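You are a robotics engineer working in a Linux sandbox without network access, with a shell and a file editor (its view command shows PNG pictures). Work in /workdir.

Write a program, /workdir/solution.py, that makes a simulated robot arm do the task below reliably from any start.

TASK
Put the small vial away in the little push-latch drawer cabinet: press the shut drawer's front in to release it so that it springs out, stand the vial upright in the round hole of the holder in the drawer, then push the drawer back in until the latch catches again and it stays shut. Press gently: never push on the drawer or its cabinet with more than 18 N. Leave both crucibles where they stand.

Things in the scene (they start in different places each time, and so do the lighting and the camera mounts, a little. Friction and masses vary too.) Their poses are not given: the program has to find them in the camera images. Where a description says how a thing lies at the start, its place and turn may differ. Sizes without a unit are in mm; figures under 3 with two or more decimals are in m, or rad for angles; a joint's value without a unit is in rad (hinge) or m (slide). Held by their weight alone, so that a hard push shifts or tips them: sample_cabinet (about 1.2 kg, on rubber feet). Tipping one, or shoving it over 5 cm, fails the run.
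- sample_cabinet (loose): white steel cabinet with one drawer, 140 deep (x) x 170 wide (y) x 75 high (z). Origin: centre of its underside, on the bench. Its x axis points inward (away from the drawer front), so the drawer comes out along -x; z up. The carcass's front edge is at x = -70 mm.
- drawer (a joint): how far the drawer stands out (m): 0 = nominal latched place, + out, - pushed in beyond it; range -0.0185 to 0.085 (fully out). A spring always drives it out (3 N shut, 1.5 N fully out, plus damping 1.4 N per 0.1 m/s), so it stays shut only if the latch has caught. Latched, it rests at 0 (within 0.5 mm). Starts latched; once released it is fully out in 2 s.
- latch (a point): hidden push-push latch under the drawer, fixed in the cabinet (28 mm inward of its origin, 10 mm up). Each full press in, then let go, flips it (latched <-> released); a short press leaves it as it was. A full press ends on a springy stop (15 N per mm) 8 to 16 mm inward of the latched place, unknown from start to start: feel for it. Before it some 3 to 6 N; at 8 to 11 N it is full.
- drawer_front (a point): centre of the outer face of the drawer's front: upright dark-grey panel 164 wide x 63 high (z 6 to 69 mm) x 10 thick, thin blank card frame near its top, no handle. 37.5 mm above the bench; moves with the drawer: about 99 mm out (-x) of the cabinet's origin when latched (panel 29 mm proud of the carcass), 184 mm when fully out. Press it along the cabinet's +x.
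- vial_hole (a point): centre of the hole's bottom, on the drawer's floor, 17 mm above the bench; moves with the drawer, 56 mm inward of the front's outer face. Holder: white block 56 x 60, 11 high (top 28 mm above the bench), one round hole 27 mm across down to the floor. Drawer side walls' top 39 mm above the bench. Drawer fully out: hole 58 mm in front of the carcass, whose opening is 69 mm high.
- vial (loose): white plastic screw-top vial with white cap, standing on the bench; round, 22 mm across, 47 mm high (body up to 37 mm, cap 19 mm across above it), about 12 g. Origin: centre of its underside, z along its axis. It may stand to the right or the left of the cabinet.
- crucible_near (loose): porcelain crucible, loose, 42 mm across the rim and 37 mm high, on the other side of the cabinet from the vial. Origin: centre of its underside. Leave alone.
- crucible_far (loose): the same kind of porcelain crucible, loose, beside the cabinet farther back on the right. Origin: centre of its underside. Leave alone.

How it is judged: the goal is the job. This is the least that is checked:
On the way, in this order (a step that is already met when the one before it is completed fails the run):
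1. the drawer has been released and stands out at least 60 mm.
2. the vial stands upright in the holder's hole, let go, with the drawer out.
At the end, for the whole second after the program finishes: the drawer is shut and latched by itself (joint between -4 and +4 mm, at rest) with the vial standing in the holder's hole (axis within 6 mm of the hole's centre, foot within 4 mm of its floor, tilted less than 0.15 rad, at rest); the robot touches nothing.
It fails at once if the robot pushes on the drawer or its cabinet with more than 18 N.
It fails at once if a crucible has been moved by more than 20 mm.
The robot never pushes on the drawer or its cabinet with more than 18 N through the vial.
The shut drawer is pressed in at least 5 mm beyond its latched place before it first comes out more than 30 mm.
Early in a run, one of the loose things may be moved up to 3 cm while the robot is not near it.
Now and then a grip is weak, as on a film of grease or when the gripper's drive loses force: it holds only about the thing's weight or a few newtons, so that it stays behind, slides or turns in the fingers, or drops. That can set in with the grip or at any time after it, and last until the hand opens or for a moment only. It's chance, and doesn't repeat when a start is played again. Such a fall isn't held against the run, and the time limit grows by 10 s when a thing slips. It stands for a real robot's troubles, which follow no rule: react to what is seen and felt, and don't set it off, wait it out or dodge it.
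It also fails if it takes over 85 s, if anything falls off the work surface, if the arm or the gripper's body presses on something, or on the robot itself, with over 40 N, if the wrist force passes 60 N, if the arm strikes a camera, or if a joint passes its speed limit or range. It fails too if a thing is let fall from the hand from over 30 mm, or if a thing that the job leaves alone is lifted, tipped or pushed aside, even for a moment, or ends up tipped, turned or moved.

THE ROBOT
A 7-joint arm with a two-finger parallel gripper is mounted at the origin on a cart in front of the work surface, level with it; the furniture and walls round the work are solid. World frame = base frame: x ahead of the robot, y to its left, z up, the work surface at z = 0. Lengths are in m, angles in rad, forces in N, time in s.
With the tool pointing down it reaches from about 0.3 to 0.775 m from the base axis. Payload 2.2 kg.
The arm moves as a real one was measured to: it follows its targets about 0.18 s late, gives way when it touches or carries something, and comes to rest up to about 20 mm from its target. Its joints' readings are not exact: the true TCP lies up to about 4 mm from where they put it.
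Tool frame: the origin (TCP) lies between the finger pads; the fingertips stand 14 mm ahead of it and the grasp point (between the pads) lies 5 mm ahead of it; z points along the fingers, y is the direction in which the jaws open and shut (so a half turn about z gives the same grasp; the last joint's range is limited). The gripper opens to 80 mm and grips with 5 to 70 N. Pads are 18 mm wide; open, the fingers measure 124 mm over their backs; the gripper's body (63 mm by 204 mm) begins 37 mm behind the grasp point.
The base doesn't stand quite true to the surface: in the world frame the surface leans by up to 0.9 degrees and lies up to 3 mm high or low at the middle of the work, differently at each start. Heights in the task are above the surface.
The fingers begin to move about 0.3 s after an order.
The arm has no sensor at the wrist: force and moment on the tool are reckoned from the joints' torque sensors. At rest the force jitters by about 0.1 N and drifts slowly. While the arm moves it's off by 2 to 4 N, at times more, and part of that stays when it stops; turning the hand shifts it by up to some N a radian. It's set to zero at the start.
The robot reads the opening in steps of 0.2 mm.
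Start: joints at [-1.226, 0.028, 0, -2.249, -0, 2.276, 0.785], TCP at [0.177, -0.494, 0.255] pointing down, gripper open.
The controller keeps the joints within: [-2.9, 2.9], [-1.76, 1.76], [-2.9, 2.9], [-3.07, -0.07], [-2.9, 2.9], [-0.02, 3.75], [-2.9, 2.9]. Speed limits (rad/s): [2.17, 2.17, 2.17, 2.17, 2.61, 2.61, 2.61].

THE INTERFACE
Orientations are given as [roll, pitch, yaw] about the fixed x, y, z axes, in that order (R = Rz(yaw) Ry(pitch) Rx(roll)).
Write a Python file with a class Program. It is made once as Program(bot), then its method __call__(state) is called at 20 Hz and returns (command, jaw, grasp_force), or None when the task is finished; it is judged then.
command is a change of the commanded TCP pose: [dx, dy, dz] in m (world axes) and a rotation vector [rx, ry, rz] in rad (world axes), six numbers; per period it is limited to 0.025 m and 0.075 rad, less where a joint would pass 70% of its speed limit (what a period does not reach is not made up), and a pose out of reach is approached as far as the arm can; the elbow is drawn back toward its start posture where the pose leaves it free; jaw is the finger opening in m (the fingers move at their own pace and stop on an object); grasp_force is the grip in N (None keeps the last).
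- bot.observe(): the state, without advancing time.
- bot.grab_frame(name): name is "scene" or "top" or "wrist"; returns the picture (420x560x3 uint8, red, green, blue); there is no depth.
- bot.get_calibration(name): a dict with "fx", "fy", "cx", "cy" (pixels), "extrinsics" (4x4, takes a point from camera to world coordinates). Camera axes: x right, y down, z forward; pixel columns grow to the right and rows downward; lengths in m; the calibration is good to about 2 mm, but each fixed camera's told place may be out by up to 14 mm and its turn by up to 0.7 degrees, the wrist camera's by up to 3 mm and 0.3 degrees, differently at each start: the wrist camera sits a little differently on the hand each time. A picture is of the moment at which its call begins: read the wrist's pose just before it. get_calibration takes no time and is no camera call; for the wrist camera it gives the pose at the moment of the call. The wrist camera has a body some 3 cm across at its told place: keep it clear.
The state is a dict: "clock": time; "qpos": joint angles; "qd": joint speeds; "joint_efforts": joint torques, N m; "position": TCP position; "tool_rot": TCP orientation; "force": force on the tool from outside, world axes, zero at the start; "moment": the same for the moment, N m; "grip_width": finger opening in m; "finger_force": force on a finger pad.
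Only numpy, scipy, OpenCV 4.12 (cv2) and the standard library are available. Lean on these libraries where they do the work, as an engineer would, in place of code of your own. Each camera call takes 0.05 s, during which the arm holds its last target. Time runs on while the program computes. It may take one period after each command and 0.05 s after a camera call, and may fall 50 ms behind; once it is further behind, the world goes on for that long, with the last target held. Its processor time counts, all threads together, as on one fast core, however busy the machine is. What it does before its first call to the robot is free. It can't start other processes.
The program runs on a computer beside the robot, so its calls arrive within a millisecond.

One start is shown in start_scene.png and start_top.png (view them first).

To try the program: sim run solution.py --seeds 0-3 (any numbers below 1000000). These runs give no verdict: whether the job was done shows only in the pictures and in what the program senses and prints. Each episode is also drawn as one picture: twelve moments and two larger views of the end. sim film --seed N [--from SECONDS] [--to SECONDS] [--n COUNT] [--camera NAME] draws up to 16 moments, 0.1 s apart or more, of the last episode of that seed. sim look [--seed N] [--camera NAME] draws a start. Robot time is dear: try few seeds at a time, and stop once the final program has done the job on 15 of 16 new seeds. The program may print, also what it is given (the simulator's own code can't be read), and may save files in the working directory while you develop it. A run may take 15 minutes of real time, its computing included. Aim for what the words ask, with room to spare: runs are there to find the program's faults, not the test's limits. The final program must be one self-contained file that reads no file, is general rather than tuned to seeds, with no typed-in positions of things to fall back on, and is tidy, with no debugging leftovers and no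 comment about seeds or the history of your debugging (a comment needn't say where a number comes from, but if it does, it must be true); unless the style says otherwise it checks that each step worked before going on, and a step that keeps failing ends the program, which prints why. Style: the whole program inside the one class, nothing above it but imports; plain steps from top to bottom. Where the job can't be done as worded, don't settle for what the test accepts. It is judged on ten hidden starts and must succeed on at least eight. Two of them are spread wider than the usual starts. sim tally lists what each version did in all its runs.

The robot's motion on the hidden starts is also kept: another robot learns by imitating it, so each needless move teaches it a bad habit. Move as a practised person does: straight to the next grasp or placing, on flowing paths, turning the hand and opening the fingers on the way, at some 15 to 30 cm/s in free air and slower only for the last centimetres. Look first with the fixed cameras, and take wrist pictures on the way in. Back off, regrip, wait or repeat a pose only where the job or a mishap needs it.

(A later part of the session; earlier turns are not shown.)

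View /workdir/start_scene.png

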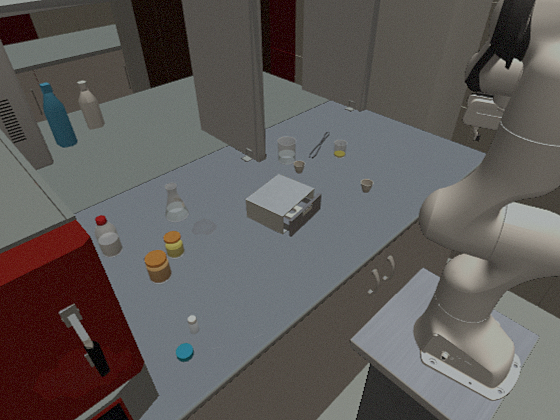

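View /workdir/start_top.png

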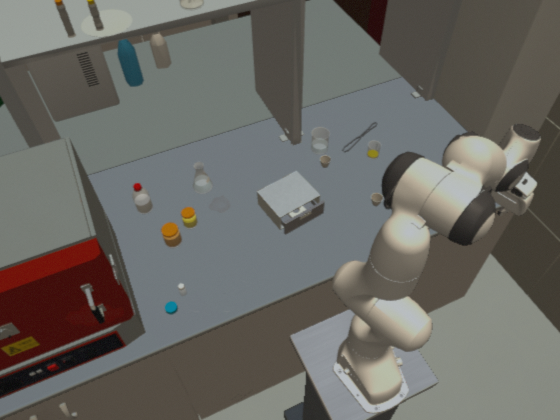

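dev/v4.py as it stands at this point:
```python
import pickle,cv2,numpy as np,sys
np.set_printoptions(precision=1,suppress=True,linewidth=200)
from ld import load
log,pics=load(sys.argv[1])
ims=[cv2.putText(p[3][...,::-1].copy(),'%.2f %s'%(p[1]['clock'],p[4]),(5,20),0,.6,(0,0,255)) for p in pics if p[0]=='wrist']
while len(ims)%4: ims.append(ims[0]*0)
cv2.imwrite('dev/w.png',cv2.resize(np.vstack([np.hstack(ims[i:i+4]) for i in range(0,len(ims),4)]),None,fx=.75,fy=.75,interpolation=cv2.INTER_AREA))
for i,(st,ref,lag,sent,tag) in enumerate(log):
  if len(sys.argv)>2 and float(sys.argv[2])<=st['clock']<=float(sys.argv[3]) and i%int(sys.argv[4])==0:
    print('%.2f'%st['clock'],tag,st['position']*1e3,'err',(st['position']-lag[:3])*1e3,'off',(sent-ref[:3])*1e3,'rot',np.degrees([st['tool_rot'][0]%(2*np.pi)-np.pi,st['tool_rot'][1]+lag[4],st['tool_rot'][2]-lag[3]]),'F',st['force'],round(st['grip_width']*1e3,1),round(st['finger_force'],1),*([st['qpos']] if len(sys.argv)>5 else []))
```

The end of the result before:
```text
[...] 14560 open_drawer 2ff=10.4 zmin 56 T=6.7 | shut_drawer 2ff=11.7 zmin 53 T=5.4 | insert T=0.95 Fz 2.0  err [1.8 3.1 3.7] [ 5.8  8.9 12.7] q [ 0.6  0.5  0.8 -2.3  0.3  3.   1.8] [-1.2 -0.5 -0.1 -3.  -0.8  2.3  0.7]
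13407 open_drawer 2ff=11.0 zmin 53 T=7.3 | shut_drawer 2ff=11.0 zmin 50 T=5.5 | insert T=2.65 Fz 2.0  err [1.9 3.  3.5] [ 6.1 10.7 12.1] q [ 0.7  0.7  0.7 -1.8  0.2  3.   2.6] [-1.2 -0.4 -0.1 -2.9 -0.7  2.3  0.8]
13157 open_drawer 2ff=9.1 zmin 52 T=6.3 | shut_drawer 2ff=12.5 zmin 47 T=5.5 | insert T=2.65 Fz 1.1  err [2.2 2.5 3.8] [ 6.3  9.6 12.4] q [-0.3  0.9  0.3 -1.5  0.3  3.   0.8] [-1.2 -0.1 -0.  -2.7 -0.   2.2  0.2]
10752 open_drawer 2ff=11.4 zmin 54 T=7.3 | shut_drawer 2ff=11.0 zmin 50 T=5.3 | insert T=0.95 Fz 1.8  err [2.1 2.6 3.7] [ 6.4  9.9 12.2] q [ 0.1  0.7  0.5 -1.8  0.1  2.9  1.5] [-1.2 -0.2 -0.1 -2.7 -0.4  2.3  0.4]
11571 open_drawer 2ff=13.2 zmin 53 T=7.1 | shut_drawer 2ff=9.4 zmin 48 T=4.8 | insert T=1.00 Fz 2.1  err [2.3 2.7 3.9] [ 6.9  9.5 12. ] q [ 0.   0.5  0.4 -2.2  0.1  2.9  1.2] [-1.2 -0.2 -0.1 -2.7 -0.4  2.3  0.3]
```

```bash
cd /workdir; python3 dev/v4.py 13157 0 22 2 | cut -c1-150 | awk 'NR<45 || (NR>58 && NR<150) || NR>190'
```

View /workdir/pics/film_22_7.png

```text
0.00 open_drawer/move [ 177.  -492.7  253.1] err [0. 0. 0.] off [-1.5  4.7 -0.9] rot [0.  0.2 0. ] F [0. 0. 0.] 80.6 0.0
0.20 open_drawer/move [ 177.  -492.7  253.1] err [-0.9 -1.   0.1] off [-2.   8.5  0.7] rot [ 0.   0.3 -0.2] F [-0.1 -0.1  0.5] 80.6 0.0
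0.30 open_drawer/move [ 178.  -491.8  250.7] err [-1.8 -2.5 -1.7] off [-2.6 12.6  2.6] rot [ 0.  -0.1 -0.4] F [-0.9 -0.9  1.1] 80.6 0.0
0.40 open_drawer/move [ 183.9 -484.7  246.1] err [-2.5 -3.2 -4.7] off [-1.6 13.3  4.1] rot [-0.  -0.4 -0.3] F [-1.5 -2.8 -0.3] 80.6 0.0
0.50 open_drawer/move [ 197.5 -468.9  241.8] err [-1.9 -2.8 -5.7] off [-1.1 13.4  5.6] rot [-0.1 -0.5 -0.2] F [-2.  -4.5 -0.9] 74.2 0.0
0.60 open_drawer/move [ 217.1 -447.1  239.1] err [ 1.2 -0.6 -4.3] off [-1.9 12.5  6.1] rot [-0.1 -0.4 -0.3] F [-1.7 -3.1 -2. ] 64.7 0.0
0.70 open_drawer/move [ 237.8 -423.4  237.4] err [ 4.8  2.7 -1.6] off [-3.7 10.4  5.7] rot [-0.  -0.3 -0.3] F [-0.1 -2.8 -2.1] 54.9 0.0
0.80 open_drawer/move [ 256.1 -400.8  235.3] err [5.9 4.9 0.6] off [-5.6  7.8  4.8] rot [ 0.1 -0.3 -0.2] F [-0.6 -1.3 -2.6] 44.9 0.0
0.90 open_drawer/move [ 271.5 -380.3  231.9] err [4.1 5.  1.5] off [-6.5  5.6  3.7] rot [ 0.1 -0.2 -0.1] F [-1.3 -2.  -3.3] 35.0 0.0
1.00 open_drawer/move [ 285.6 -361.5  227.1] err [1.  3.4 1. ] off [-6.3  4.   3. ] rot [ 0.1 -0.1 -0.1] F [-1.2 -1.5 -2.8] 24.7 0.0
1.10 open_drawer/move [ 300.3 -343.1  221.5] err [-1.4  1.4 -0.2] off [-5.5  3.   2.7] rot [ 0.1 -0.  -0.1] F [-2.5 -1.7 -2. ] 14.8 0.0
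1.20 open_drawer/move [ 316.5 -324.1  216.2] err [-2.4 -0.  -1.2] off [-4.5  2.3  2.6] rot [ 0.2  0.  -0.1] F [-3.4 -2.6 -3.2] 4.8 0.0
1.30 open_drawer/move [ 333.5 -303.9  212.2] err [-2.5 -0.2 -0.9] off [-3.3  1.4  1.9] rot [ 0.2  0.1 -0.1] F [-1.7 -0.5 -2.7] 0.7 0.0
1.40 open_drawer/move [ 350.6 -282.9  209.7] err [-2.5  0.4  0.9] off [-1.8  0.2  0. ] rot [ 0.1  0.  -0.1] F [-0.9 -1.7 -1.2] 0.5 0.0
1.50 open_drawer/move [ 367.5 -261.8  207.7] err [-2.8  1.2  3.2] off [-0.4 -0.9 -1.8] rot [ 0.  -0.1 -0. ] F [-2.7 -2.3 -1.8] 0.5 0.0
1.60 open_drawer/move [ 384.4 -241.2  204.4] err [-3.   1.3  4.3] off [ 1.5 -2.1 -3.6] rot [-0.  -0.1  0. ] F [-3.1 -2.2 -1.2] 0.5 0.0
1.70 open_drawer/move [ 400.4 -221.   198.9] err [-4.2  1.1  3.1] off [ 6.3 -4.1 -3.3] rot [-0.1 -0.1  0. ] F [-4.  -1.  -1.8] 0.5 0.0
1.80 open_drawer/move [ 415.4 -201.   192. ] err [-6.2  1.   0.4] off [11.5 -5.6 -1.7] rot [-0.1  0.1  0. ] F [-2.9 -2.8 -2.1] 0.5 0.0
1.90 open_drawer/move [ 431.9 -183.1  186.8] err [-5.3  0.2 -0.9] off [12.7 -5.1 -0.6] rot [0.  0.3 0. ] F [-2.7 -1.4 -3.2] 0.5 0.0
2.00 open_drawer/move [ 448.7 -169.   183.9] err [-1.5 -1.  -0.5] off [13.7 -4.7 -2.3] rot [ 0.2  0.4 -0.1] F [-1.4 -2.3 -2.7] 0.5 0.0
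2.15 open_drawer/move [ 466.  -155.1  180.9] err [ 3.  -2.3  0.4] off [14.8 -3.8 -6.4] rot [ 0.4  0.3 -0.2] F [-2.5 -2.4 -2.8] 0.5 0.0
2.25 open_drawer/move [ 471.1 -150.2  177.1] err [ 4.2 -2.2  0.9] off [14.  -4.2 -8.3] rot [ 0.4  0.2 -0.3] F [-3.6 -1.1 -1.5] 0.5 0.0
2.35 open_drawer/move [ 472.9 -147.   166.9] err [ 4.6 -0.9  1.2] off [12.8 -4.1 -8.9] rot [0.3 0.2 0.4] F [-3.  -0.4 -0.4] 0.5 0.0
2.45 open_drawer/press/move [ 471.7 -146.5  149.5] err [ 3.5 -0.6  1.1] off [10.7 -3.9 -8.6] rot [0.2 0.2 0.6] F [-1.6 -1.2 -2.2] 0.5 0.0
2.60 open_drawer/press/move [ 468.8 -147.8  118.5] err [ 1.7 -1.  -1.2] off [ 9.6 -3.5 -8.4] rot [0.4 0.  0.5] F [-1.7  0.3 -1.4] 0.5 0.0
2.70 open_drawer/press/move [ 468.3 -148.7  101.8] err [ 1.5 -1.6 -3.7] off [ 9.1 -3.  -7.6] rot [ 0.4 -0.2  0.5] F [-3.5 -1.3 -2.6] 0.5 0.0
2.80 open_drawer/press/move [ 467.7 -149.    87.1] err [ 0.7 -2.  -5.3] off [ 8.3 -2.2 -4.9] rot [ 0.2 -0.2  0.4] F [-2.4 -2.3 -0.7] 0.5 0.0
2.90 open_drawer/press [ 467.2 -148.3   72.9] err [-0.2 -1.5 -4.3] off [ 7.5 -1.6  0.4] rot [ 0.1 -0.1  0.3] F [-1.2 -2.4 -0. ] 0.5 0.0
3.00 open_drawer/press [ 467.2 -147.    60.6] err [-1.2 -0.3 -3. ] off [ 7.4 -1.5  2.1] rot [ 0.  -0.   0.2] F [-1.9 -1.7 -2.3] 0.5 0.0
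3.10 open_drawer/press [ 469.2 -145.9   53.8] err [-1.8  0.6 -1.8] off [ 7.5 -1.6  3.2] rot [0.  0.1 0.2] F [-1.9 -1.5 -2.2] 0.5 0.0
3.20 open_drawer/press [ 473.5 -145.6   52.3] err [-1.3  0.8 -0. ] off [ 7.5 -1.7  3.6] rot [-0.   0.   0.2] F [-2.  -1.5 -2.3] 0.5 0.0
3.30 open_drawer/press [ 479.  -145.9   53.5] err [0.1 0.3 2.7] off [ 7.3 -1.7  2.9] rot [-0.2 -0.4  0.1] F [-2.8 -1.9 -2.6] 0.5 0.0
3.40 open_drawer/press [ 483.6 -146.1   54.7] err [0.7 0.1 4.6] off [ 6.7 -1.7  1.7] rot [-0.2 -0.4  0.1] F [-3.8 -2.1 -2.9] 0.5 0.0
3.50 open_drawer/press [ 487.5 -146.1   55. ] err [ 0.7 -0.   5.3] off [ 6.3 -1.6  1.3] rot [-0.1 -0.3  0.1] F [-3.1 -2.3 -2.5] 0.5 0.0
3.60 open_drawer/press [ 490.9 -146.1   54.4] err [ 0.5 -0.1  4.8] off [ 6.  -1.5  1.6] rot [-0.1 -0.2  0. ] F [-3.5 -1.5 -2.2] 0.5 0.0
3.70 open_drawer/press [ 492.1 -146.2   53.5] err [-1.3 -0.3  4. ] off [ 5.8 -1.5  1.9] rot [-0.  0.  0.] F [-7.7 -1.5  0.5] 0.5 1.7
3.80 open_drawer/press [ 492.3 -146.2   53.6] err [-3.4 -0.4  3.8] off [ 5.8 -1.5  1.9] rot [0.  0.2 0. ] F [-7.7 -1.3  0. ] 0.5 1.7
3.90 open_drawer/press [ 492.6 -146.2   53.7] err [-4.9 -0.5  3.5] off [ 5.9 -1.5  1.8] rot [ 0.   0.3 -0. ] F [-7.8 -1.5 -1.2] 0.5 1.7
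4.00 open_drawer/press [ 493.1 -146.2   53.8] err [-6.1 -0.7  3. ] off [ 5.8 -1.5  1.8] rot [ 0.1  0.5 -0. ] F [-7.7 -1.2 -1.6] 0.5 1.8
4.10 open_drawer/press [ 494.1 -146.2   53.8] err [-6.7 -0.8  2.6] off [ 5.8 -1.5  1.9] rot [ 0.1  0.5 -0. ] F [-8.3 -1.3 -1.2] 0.5 1.8
4.20 open_drawer/press [ 495.4 -146.1   53.8] err [-7.  -0.9  2.3] off [ 5.8 -1.5  1.8] rot [ 0.1  0.6 -0. ] F [-8.1 -1.3 -1.3] 0.5 1.8
4.30 open_drawer/press [ 496.7 -146.1   53.9] err [-7.1 -1.1  2.1] off [ 5.8 -1.5  1.8] rot [ 0.1  0.6 -0. ] F [-8.2 -1.3 -1.4] 0.5 1.9
4.40 open_drawer/press [ 497.9 -146.    53.9] err [-7.4 -1.2  1.8] off [ 5.8 -1.4  1.9] rot [ 0.1  0.6 -0. ] F [-9.7 -1.7 -0.6] 0.5 2.3
4.50 open_drawer/press [ 498.7 -146.    53.9] err [-8.1 -1.4  1.6] off [ 5.8 -1.4  1.9] rot [ 0.1  0.7 -0.1] F [-9.8 -1.9 -1. ] 0.5 2.2
6.00 open_drawer/let_go/move [ 487.7 -146.4   54.1] err [ 4.8 -1.  -2.7] off [-8.3  3.1 17. ] rot [-0.1  1.1 -0.6] F [-0.7  0.2 -3.4] 0.5 0.0
6.10 open_drawer/let_go/move [ 475.4 -146.3   59.1] err [ 3.2 -0.  -3.1] off [-8.8  3.  18.6] rot [-0.2  0.7 -0.9] F [-1.7  1.1 -4.5] 0.5 0.0
6.20 open_drawer/let_go/move [ 468.2 -146.    73. ] err [ 1.7  0.6 -2.3] off [-8.4  2.7 18.3] rot [-0.2  0.  -1. ] F [-2.3 -0.1 -4. ] 0.5 0.0
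6.30 open_drawer/let_go/move [ 465.9 -145.1   94.3] err [1.1 1.6 0.8] off [-5.2  1.1 14.1] rot [ 0.  -0.3 -0.7] F [-0.8 -1.4 -2.4] 0.5 0.0
6.45 pick/move [ 463.4 -144.   128.6] err [-0.9  2.8  7.6] off [ 3.9 -3.2  6.3] rot [ 0.2 -0.8  0.2] F [-2.  -0.6 -1.1] 0.5 0.0
6.55 pick/move [ 462.7 -144.3  143.3] err [-2.1  3.8  9.8] off [ 8.8 -6.9 -3.3] rot [ 0.1 -1.2  0.6] F [-3.2  1.  -0.7] 0.5 0.0
6.65 pick/move [ 465.8 -148.9  149.9] err [-1.8  4.2  8.8] off [12.4 -9.3 -9.6] rot [-0.  -0.9  0.9] F [-3.2  2.9  0.1] 0.5 0.0
6.75 pick/move [ 473.6 -160.4  152.1] err [-0.8  5.   6.4] off [ 12.6 -10.9 -11. ] rot [-0.1 -0.4  0.6] F [-3.5  2.6  0.2] 2.7 0.0
6.85 pick/move [ 486.3 -180.   150.4] err [0.9 5.  2.9] off [ 12.4 -12.6 -11.6] rot [-0.1 -0.2  0.3] F [-4.7  1.4 -1.5] 11.3 0.0
6.95 pick/move [ 500.3 -205.6  146. ] err [ 2.   2.4 -1.2] off [ 12.  -13.5 -11.1] rot [-0.   0.1  0.1] F [-3.7  0.3 -2. ] 21.1 0.0
7.05 pick/move [ 513.5 -233.3  141.1] err [ 2.  -1.7 -5.3] off [ 11.7 -13.   -9.5] rot [-0.1  0.3 -0.1] F [-2.7 -1.  -1.6] 31.1 0.0
7.15 pick/move [ 526.1 -260.2  137.5] err [ 1.3 -5.1 -8. ] off [ 11.7 -11.8  -7.3] rot [-0.1  0.5 -0.3] F [-2.2 -0.6 -2.9] 41.1 0.0
7.25 pick/move [ 538.6 -285.   136.3] err [ 0.6 -6.4 -8.5] off [ 11.9 -10.5  -5.1] rot [-0.1  0.5 -0.4] F [-1.7 -0.8 -1.9] 45.4 0.0
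7.35 pick/move [ 551.3 -307.9  137.2] err [ 0.2 -5.8 -6.8] off [11.5 -9.1 -3. ] rot [-0.1  0.5 -0.4] F [-3.4 -0.2 -3. ] 45.9 0.0
7.45 pick/move [ 564.4 -329.8  139.3] err [ 0.1 -4.1 -3.9] off [ 9.5 -7.2 -0.6] rot [-0.2  0.4 -0.3] F [-4.8  0.2 -2.9] 46.1 0.0
7.55 pick/move [ 576.9 -350.6  141.3] err [-0.1 -2.5 -1.1] off [ 7.2 -5.6  1.1] rot [-0.2  0.3 -0.2] F [-2.  -0.5 -2.7] 46.1 0.0
7.70 pick/move [ 591.1 -376.7  142.3] err [-1.2 -1.1  0.9] off [ 3.8 -3.1  2.2] rot [-0.3  0.1 -0.2] F [-1.1 -0.2 -0.7] 46.1 0.0
7.80 pick/move [ 596.5 -387.8  140.8] err [-1.9 -0.7  0.8] off [-4.6  2.8  1.7] rot [-0.3 -0.1 -0.2] F [-1.8 -0.  -1.8] 46.1 0.0
7.90 pick/move [ 598.  -393.7  136.5] err [-2.  -0.4  0.7] off [-5.5  3.9  2.7] rot [-0.3 -0.3 -0.1] F [-0.6 -0.9 -0.8] 46.1 0.0
8.00 pick/move [ 594.6 -394.8  128. ] err [-2.6  0.6  1.2] off [-4.7  3.7  2.5] rot [-0.3 -0.4 -0.1] F [-1.4 -0.5 -0.9] 46.1 0.0
8.10 pick/move [ 588.6 -393.2  115.9] err [-2.5  1.3  2.1] off [-3.7  3.   1.8] rot [-0.3 -0.4  0. ] F [-1.6 -1.3 -0.5] 46.1 0.0
8.25 pick/move [ 578.3 -389.3   94.6] err [-1.9  2.   1.4] off [ 1.3 -0.6 -1.9] rot [-0.2 -0.2  0.1] F [-1.7 -1.2 -2.4] 46.1 0.0
8.35 pick/move [ 573.4 -387.6   82.3] err [-2.   2.1  0.5] off [ 4.  -2.6 -1.9] rot [-0.1  0.1  0.1] F [-2.1 -1.4 -1.2] 46.1 0.0
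8.45 pick/move [ 571.7 -387.2   71.7] err [-2.1  1.9 -0.9] off [ 7.3 -4.8 -1.5] rot [0.  0.2 0. ] F [-2.5 -1.8 -1.1] 46.1 0.0
8.55 pick/move [ 571.  -386.8   60.4] err [-2.7  2.  -1.6] off [ 8.2 -5.4  0.8] rot [0.  0.3 0. ] F [-2.8 -0.7 -2.2] 46.1 0.0
8.65 pick/move [ 571.8 -387.4   49.5] err [-1.8  1.1 -1.1] off [ 8.2 -5.3  2.1] rot [0.  0.3 0. ] F [-1.5  0.2 -2.4] 46.1 0.0
8.75 pick/move [ 573.  -388.3   40.5] err [-0.5  0.1 -1.2] off [ 7.9 -5.1  2.9] rot [-0.   0.3  0. ] F [-2.9  1.2 -2. ] 46.1 0.0
8.85 pick/close_fingers/wait [ 573.8 -388.8   35. ] err [ 0.4 -0.6 -1.6] off [ 7.5 -4.7  3.9] rot [-0.1  0.2  0. ] F [-2.4  0.9 -2.1] 46.1 0.0
8.95 pick/close_fingers/wait [ 574.3 -389.2   33.2] err [ 0.9 -1.  -1.1] off [ 7.2 -4.4  4.1] rot [-0.1  0.2  0. ] F [-2.6  1.1 -1.9] 46.1 0.0
9.05 pick/close_fingers/wait [ 574.8 -389.5   33.7] err [ 1.4 -1.3  0.1] off [ 6.8 -4.   4. ] rot [-0.1  0.1  0. ] F [-2.8  1.3 -2.3] 46.1 0.0
9.15 pick/close_fingers/wait [ 575.3 -389.8   34.2] err [ 1.9 -1.7  0.7] off [ 6.2 -3.5  3.7] rot [-0.2  0.   0. ] F [-3.   1.1 -2.1] 43.8 0.0
9.25 pick/close_fingers/wait [ 575.4 -389.8   34.3] err [ 2.  -1.6  0.7] off [ 5.7 -3.1  3.5] rot [-0.2  0.   0. ] F [-3.2  1.2 -2.3] 35.2 0.0
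9.35 pick/close_fingers/wait [ 575.5 -389.8   34.2] err [ 2.  -1.6  0.7] off [ 5.2 -2.7  3.3] rot [-0.1 -0.   0. ] F [-3.4  1.3 -2.4] 25.4 0.0
9.45 pick/close_fingers/wait [ 575.5 -389.8   34.2] err [ 2.  -1.6  0.7] off [ 4.6 -2.3  3.1] rot [-0.1 -0.   0. ] F [-3.3  1.1 -2.1] 20.9 20.0
9.60 place/move [ 575.5 -389.8   34.2] err [ 2.  -1.6  0.5] off [-3.7  3.4  9.4] rot [-0.1 -0.1 -0. ] F [-3.3  1.2 -2. ] 20.9 20.0
9.70 place/move [ 575.5 -389.8   34.4] err [ 2.1 -1.7 -0.9] off [-7.8  6.3 13. ] rot [-0.1 -0.1 -0. ] F [-3.5  1.2 -2.9] 20.9 20.0
9.80 place/move [ 575.4 -389.9   38.1] err [ 1.9 -1.7 -3.6] off [-8.4  6.7 14.1] rot [-0.1 -0.2 -0. ] F [-2.4  0.6 -4.8] 20.9 20.0
9.90 place/move [ 574.6 -389.4   50.7] err [ 1.2 -1.2 -5.2] off [-9.9  8.1 16.2] rot [-0.1 -0.2 -0.1] F [-2.6 -0.3 -4.9] 20.9 20.0
10.00 place/move [ 574.5 -389.1   72.1] err [ 1.1 -1.1 -2.8] off [-11.5  10.4  16.8] rot [-0.  -0.2 -0.1] F [-1.4 -0.2 -2.9] 20.9 20.0
10.10 place/move [ 573.5 -387.5   96.8] err [ 1.2 -2.   3.6] off [-14.1  12.7  15.3] rot [-0.1 -0.3 -0. ] F [-0.9 -0.5 -3.4] 20.9 20.0
10.20 place/move [ 569.6 -380.3  117. ] err [ 0.9 -3.5  9.9] off [-15.7  14.8  11.8] rot [-0.2 -0.8  0.2] F [-0.9 -3.3 -1.7] 20.9 20.0
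10.30 place/move [ 560.8 -363.8  127.3] err [-0.9 -3.6 12.4] off [-14.9  15.6   7.8] rot [ 0.1 -0.7  0.5] F [-1.8 -4.3 -1.3] 20.9 20.0
10.40 place/move [ 550.9 -338.8  127.8] err [-1.3 -1.1 10. ] off [-13.9  15.3   5.1] rot [ 0.3 -0.6  0.5] F [-2.5 -1.9 -2.9] 20.9 20.0
10.50 place/move [ 541.5 -309.3  122.8] err [-0.3  3.7  3.9] off [-13.6  13.1   4.4] rot [ 0.4 -0.4  0.5] F [-3.2 -2.  -0.7] 20.9 20.0
10.60 place/move [ 532.1 -279.9  117.1] err [ 0.8  8.2 -2.7] off [-13.6   9.7   5.6] rot [ 0.6 -0.2  0.4] F [-2.1 -0.5 -3. ] 20.9 20.0
10.70 place/move [ 522.  -253.7  114.2] err [ 1.1  9.6 -6.5] off [-13.6   6.3   7.6] rot [ 0.6 -0.1  0.3] F [-0.9 -2.2 -4. ] 20.9 20.0
10.80 place/move [ 511.  -231.1  114.8] err [ 0.6  7.3 -6.8] off [-12.2   3.5   8.3] rot [0.5 0.  0.2] F [-1.1 -2.1 -2.5] 20.9 20.0
10.90 place/move [ 499.9 -210.3  118. ] err [-0.2  3.4 -4.5] off [-10.2   1.8   7.6] rot [0.4 0.1 0.1] F [-1.8 -1.6 -1.4] 20.9 20.0
11.00 place/move [ 489.7 -190.3  121.8] err [-0.8  0.6 -1.6] off [-8.1  1.   6.1] rot [0.3 0.1 0. ] F [-1.6 -1.7 -2. ] 20.9 20.0
11.15 place/move [ 478.  -164.6  124.9] err [-1.3 -0.1  0.7] off [-3.7 -0.6 -0.7] rot [0.2 0.1 0.1] F [-1.3 -1.9 -2.3] 20.9 20.0
11.25 place/move [ 473.3 -154.1  124.7] err [-1.6 -0.2  1.3] off [ 0.5 -2.1 -5.2] rot [0.2 0.1 0.2] F [-2.2 -1.3 -1.9] 20.9 20.0
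11.35 place/move [ 470.9 -149.5  120.3] err [-2.1 -0.4  1. ] off [ 3.3 -2.9 -5. ] rot [0.1 0.1 0.2] F [-2.3 -0.7 -2. ] 20.9 20.0
11.45 place/move [ 470.3 -148.8  111.8] err [-2.3 -0.7  1.5] off [ 3.7 -2.8 -3. ] rot [0.1 0.  0.2] F [-2.9 -0.2 -1.7] 20.9 20.0
11.60 place/move [ 469.1 -148.3   94.9] err [-3.9  0.4 -0.4] off [ 5.8 -3.4 -3. ] rot [0.2 0.1 0.1] F [-3.2 -0.3 -2.2] 20.9 20.0
11.70 place/move [ 468.8 -148.4   86.8] err [-4.3  0.6 -2.3] off [ 8.4 -4.2 -2.2] rot [0.2 0.2 0.1] F [-3.5 -0.5 -2.4] 20.9 20.0
11.80 place/insert [ 469.8 -149.1   81. ] err [-3.2 -0.1 -2.5] off [ 9.4 -4.3  0.3] rot [0.2 0.2 0. ] F [-3.5 -0.7 -2. ] 20.9 20.0
11.90 place/insert [ 471.6 -150.1   76.4] err [-1.2 -1.2 -1. ] off [ 9.3 -3.8  1.2] rot [ 0.2  0.1 -0. ] F [-3.1 -0.2 -2.7] 20.9 20.0
12.00 place/insert [ 473.3 -150.9   73.1] err [ 0.5 -1.9  0.3] off [ 8.8 -3.2  1.4] rot [ 0.1  0.1 -0.1] F [-2.8 -0.  -2.5] 20.9 20.0
12.10 place/insert [ 474.2 -150.9   71.1] err [ 1.5 -2.   1. ] off [ 8.2 -2.7  1.3] rot [ 0.1  0.1 -0.1] F [-2.9 -0.4 -2.3] 20.9 20.0
12.20 place/insert [ 474.5 -150.4   70. ] err [ 1.8 -1.5  1.5] off [ 7.6 -2.3  1. ] rot [ 0.1  0.  -0. ] F [-2.8 -0.2 -2.4] 20.9 20.0
12.30 place/insert [ 474.7 -149.9   69.6] err [ 2.  -1.   1.7] off [ 7.1 -2.1  0.6] rot [ 0.  0. -0.] F [-2.6 -0.6 -2.4] 20.9 20.0
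12.40 place/insert [ 474.9 -149.6   69.4] err [ 2.2 -0.6  1.9] off [ 6.5 -1.9  0.1] rot [-0. -0.  0.] F [-2.7 -0.9 -2.1] 20.9 20.0
12.50 place/insert [ 474.9 -149.5   69.1] err [ 2.2 -0.6  1.8] off [ 5.9 -1.8 -0.4] rot [-0. -0.  0.] F [-2.8 -0.8 -2.4] 20.9 20.0
12.60 place/insert [ 474.8 -149.6   68.6] err [ 2.1 -0.7  1.4] off [ 5.3 -1.6 -0.7] rot [-0.1 -0.   0. ] F [-2.5 -0.4 -2.3] 20.9 20.0
12.70 place/insert [ 474.6 -149.8   68.1] err [ 1.9 -0.9  0.9] off [ 4.8 -1.3 -0.9] rot [-0.1  0.   0. ] F [-2.7 -0.6 -2.5] 20.9 20.0
12.80 place/insert [ 474.5 -149.8   67.6] err [ 1.8 -0.9  0.4] off [ 4.3 -1.1 -1. ] rot [-0.1  0.   0. ] F [-2.8 -0.5 -2.2] 20.9 20.0
12.90 place/insert [ 474.4 -149.8   67.2] err [ 1.7 -0.9  0.1] off [ 3.9 -0.8 -1. ] rot [-0.1  0.   0. ] F [-2.8 -0.2 -2.4] 20.9 20.0
13.00 place/insert [ 474.4 -149.7   67. ] err [ 1.7 -0.8 -0.1] off [ 3.4 -0.6 -0.9] rot [-0.1  0.   0. ] F [-2.7 -0.3 -2.5] 20.9 20.0
13.10 place/insert [ 474.4 -149.7   67. ] err [ 1.7 -0.8 -0.2] off [ 3.  -0.4 -0.9] rot [-0.1  0.   0. ] F [-2.7 -0.3 -2.5] 20.9 20.0
13.20 place/insert [ 474.4 -149.6   67. ] err [ 1.7 -0.7 -0.2] off [ 2.5 -0.2 -0.8] rot [-0.1  0.   0. ] F [-2.7 -0.3 -2.5] 20.9 20.0
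13.30 place/insert [ 474.4 -149.6   67. ] err [ 1.7 -0.7 -0.2] off [ 2.1 -0.  -0.8] rot [-0.1  0.   0. ] F [-2.7 -0.3 -2.5] 20.9 20.0
13.40 place/insert [ 474.4 -149.7   67. ] err [ 1.7 -0.7 -0.2] off [ 1.6  0.2 -0.7] rot [-0.1  0.   0. ] F [-2.7 -0.3 -2.5] 20.9 20.0
13.50 place/insert [ 474.4 -149.7   67. ] err [ 1.7 -0.8 -0.2] off [ 1.1  0.4 -0.7] rot [-0.1  0.   0. ] F [-2.7 -0.3 -2.6] 20.9 20.0
13.60 place/insert [ 474.4 -149.7   67. ] err [ 1.7 -0.8 -0.2] off [ 0.7  0.6 -0.7] rot [-0.1  0.   0. ] F [-2.6 -0.3 -2.7] 20.9 20.0
13.70 place/insert [ 474.2 -149.6   66.8] err [ 1.5 -0.7 -0.3] off [ 0.3  0.8 -0.6] rot [-0.1  0.   0. ] F [-2.3 -0.2 -2.5] 20.9 20.0
13.80 place/insert [ 473.9 -149.5   66.6] err [ 1.2 -0.6 -0.5] off [ 0.7  0.7 -2.3] rot [-0.1  0.1  0. ] F [-2.6 -0.2 -2.3] 20.9 20.0
13.90 place/insert [ 473.5 -149.4   66.3] err [ 0.8 -0.5 -0.7] off [ 0.5  0.7 -2.1] rot [-0.1  0.1  0. ] F [-2.5 -0.2 -2.4] 20.9 20.0
14.00 place/insert [ 473.3 -149.3   65.4] err [ 0.6 -0.4 -0.2] off [ 0.3  0.7 -2.1] rot [-0.1  0.   0. ] F [-2.2  0.  -2. ] 20.9 20.0
14.10 place/insert [ 473.  -149.2   63. ] err [ 0.2 -0.3  0.3] off [ 0.3  0.7 -2.2] rot [-0.1 -0.   0. ] F [-2.4  0.5 -2. ] 20.9 20.0
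14.20 place/insert [ 472.4 -149.1   59.5] err [-0.3 -0.1  0.2] off [ 0.1  0.8 -1.5] rot [-0.1 -0.   0. ] F [-2.2  0.8 -1.6] 20.9 20.0
14.30 place/insert [ 471.6 -148.9   55.5] err [-1.1  0.1 -0.4] off [ 0.2  0.8 -0.8] rot [-0.1  0.   0. ] F [-2.3  0.4 -2.3] 20.9 20.0
14.40 place/wait [ 470.9 -148.7   52.2] err [-1.8  0.2 -1. ] off [0.6 0.8 0. ] rot [-0.1  0.   0. ] F [-2.  -0.4 -2.3] 20.9 20.0
14.50 place/wait [ 470.6 -148.6   50.6] err [-2.1  0.3 -1.1] off [1.2 0.7 0.3] rot [-0.1  0.1  0. ] F [-3.   0.1  1. ] 20.9 20.0
14.60 place/wait [ 470.9 -148.6   50.7] err [-1.9  0.3 -0.4] off [1.6 0.6 0.3] rot [-0.1 -0.   0. ] F [-2.8 -0.1 -1.6] 20.9 20.0
14.70 place/wait [ 470.9 -148.6   50.7] err [-1.8  0.3 -0.2] off [2.1 0.5 0.4] rot [-0.1 -0.   0. ] F [-2.9  0.1 -1.9] 20.9 20.0
14.80 place/move [ 470.9 -148.5   50.7] err [-1.8  0.4 -0.2] off [-0.6  1.4  5.2] rot [-0.1 -0.   0. ] F [-2.9 -0.  -2.3] 27.2 0.0
14.90 place/move [ 470.9 -148.4   50.7] err [-1.8  0.5 -0.4] off [-9.1  4.3 12.8] rot [-0.1 -0.   0. ] F [-3.1 -0.  -2.4] 36.8 0.0
15.00 place/move [ 471.4 -148.6   52. ] err [-1.3  0.3 -2.4] off [-9.   4.5 14.3] rot [-0.1 -0.1  0. ] F [-3.5 -0.2 -4.3] 44.5 0.0
15.10 place/move [ 471.6 -148.9   60.3] err [-1.1  0.  -4.4] off [-8.5  4.6 15. ] rot [-0.1 -0.   0. ] F [-3.4 -1.4 -6. ] 45.9 0.0
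15.25 shut_drawer/move [ 472.9 -150.    87.8] err [ 0.4 -1.1 -1.9] off [-10.9   5.3  14.6] rot [-0.1  0.1 -0.4] F [-2.  -0.7 -2.1] 46.1 0.0
15.35 shut_drawer/move [ 473.1 -150.3  107.1] err [ 1.8 -1.4  3.3] off [-12.7   5.9  11.1] rot [-0.2 -0.2 -0.6] F [-1.1 -1.  -2.3] 46.1 0.0
19.55 shut_drawer/let_go/move [ 503.9 -147.1   49.1] err [-14.8   3.1  -1.8] off [8.1 0.5 5.5] rot [0.9 1.2 0.1] F [-13.8   1.5   2.4] 0.5 6.0
19.65 shut_drawer/let_go/move [ 503.3 -147.    49. ] err [-10.2   3.2  -2.5] off [8.1 0.5 5.5] rot [0.9 1.2 0.1] F [-7.6  0.7  1.6] 0.5 3.1
19.75 shut_drawer/let_go/move [ 501.9 -147.    48.9] err [-0.3  3.  -3.1] off [-0.1  1.8 10.1] rot [0.8 0.9 0.1] F [-2.5  0.9  0.2] 0.5 1.2
19.85 shut_drawer/let_go/move [ 497.1 -147.3   48.7] err [ 8.6  2.5 -4. ] off [-2.2  0.5 14.6] rot [ 0.5  0.4 -0.1] F [ 0.7  0.9 -0.8] 0.5 0.6
19.95 shut_drawer/let_go/move [ 486.5 -148.3   51.1] err [10.4  1.3 -5. ] off [-4.7  0.1 17.8] rot [ 0.3  0.  -0.4] F [ 0.1  1.7 -2.3] 0.5 0.0
20.05 shut_drawer/let_go/move [ 476.9 -150.    61.6] err [ 8.8 -0.5 -4.4] off [-6.7  0.5 19. ] rot [ 0.1 -0.5 -0.7] F [-2.3  0.6 -3.3] 0.5 0.0
20.15 shut_drawer/let_go/move [ 471.2 -151.3   80.7] err [ 6.1 -1.8 -2. ] off [-6.2  0.6 16.5] rot [ 0.1 -0.8 -0.5] F [-2.7 -1.  -4.3] 0.5 0.0
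20.30 shut_drawer/move [ 467.2 -152.6  117.2] err [ 2.9 -3.1  6.1] off [-6.3  1.4  7.8] rot [ 0.2 -0.9  0.3] F [-4.  -0.6 -3.2] 0.5 0.0
20.40 shut_drawer/move [ 466.3 -152.2  135.8] err [ 2.  -2.6 11.1] off [-6.7  2.2  2.1] rot [ 0.  -1.3  0.5] F [-3.1  0.  -1.9] 0.5 0.0
20.50 shut_drawer/wait [ 465.2 -150.9  142.6] err [ 1.  -1.3 11.4] off [-6.5  2.2 -2. ] rot [-0.1 -1.4  0.5] F [-2.2 -0.1 -3.6] 0.5 0.0
20.60 shut_drawer/wait [ 462.5 -149.   139.9] err [-1.7  0.6  6.3] off [-5.8  1.9 -3.1] rot [ 0.  -0.9  0.5] F [-1.3 -0.6 -2.8] 0.5 0.0
```

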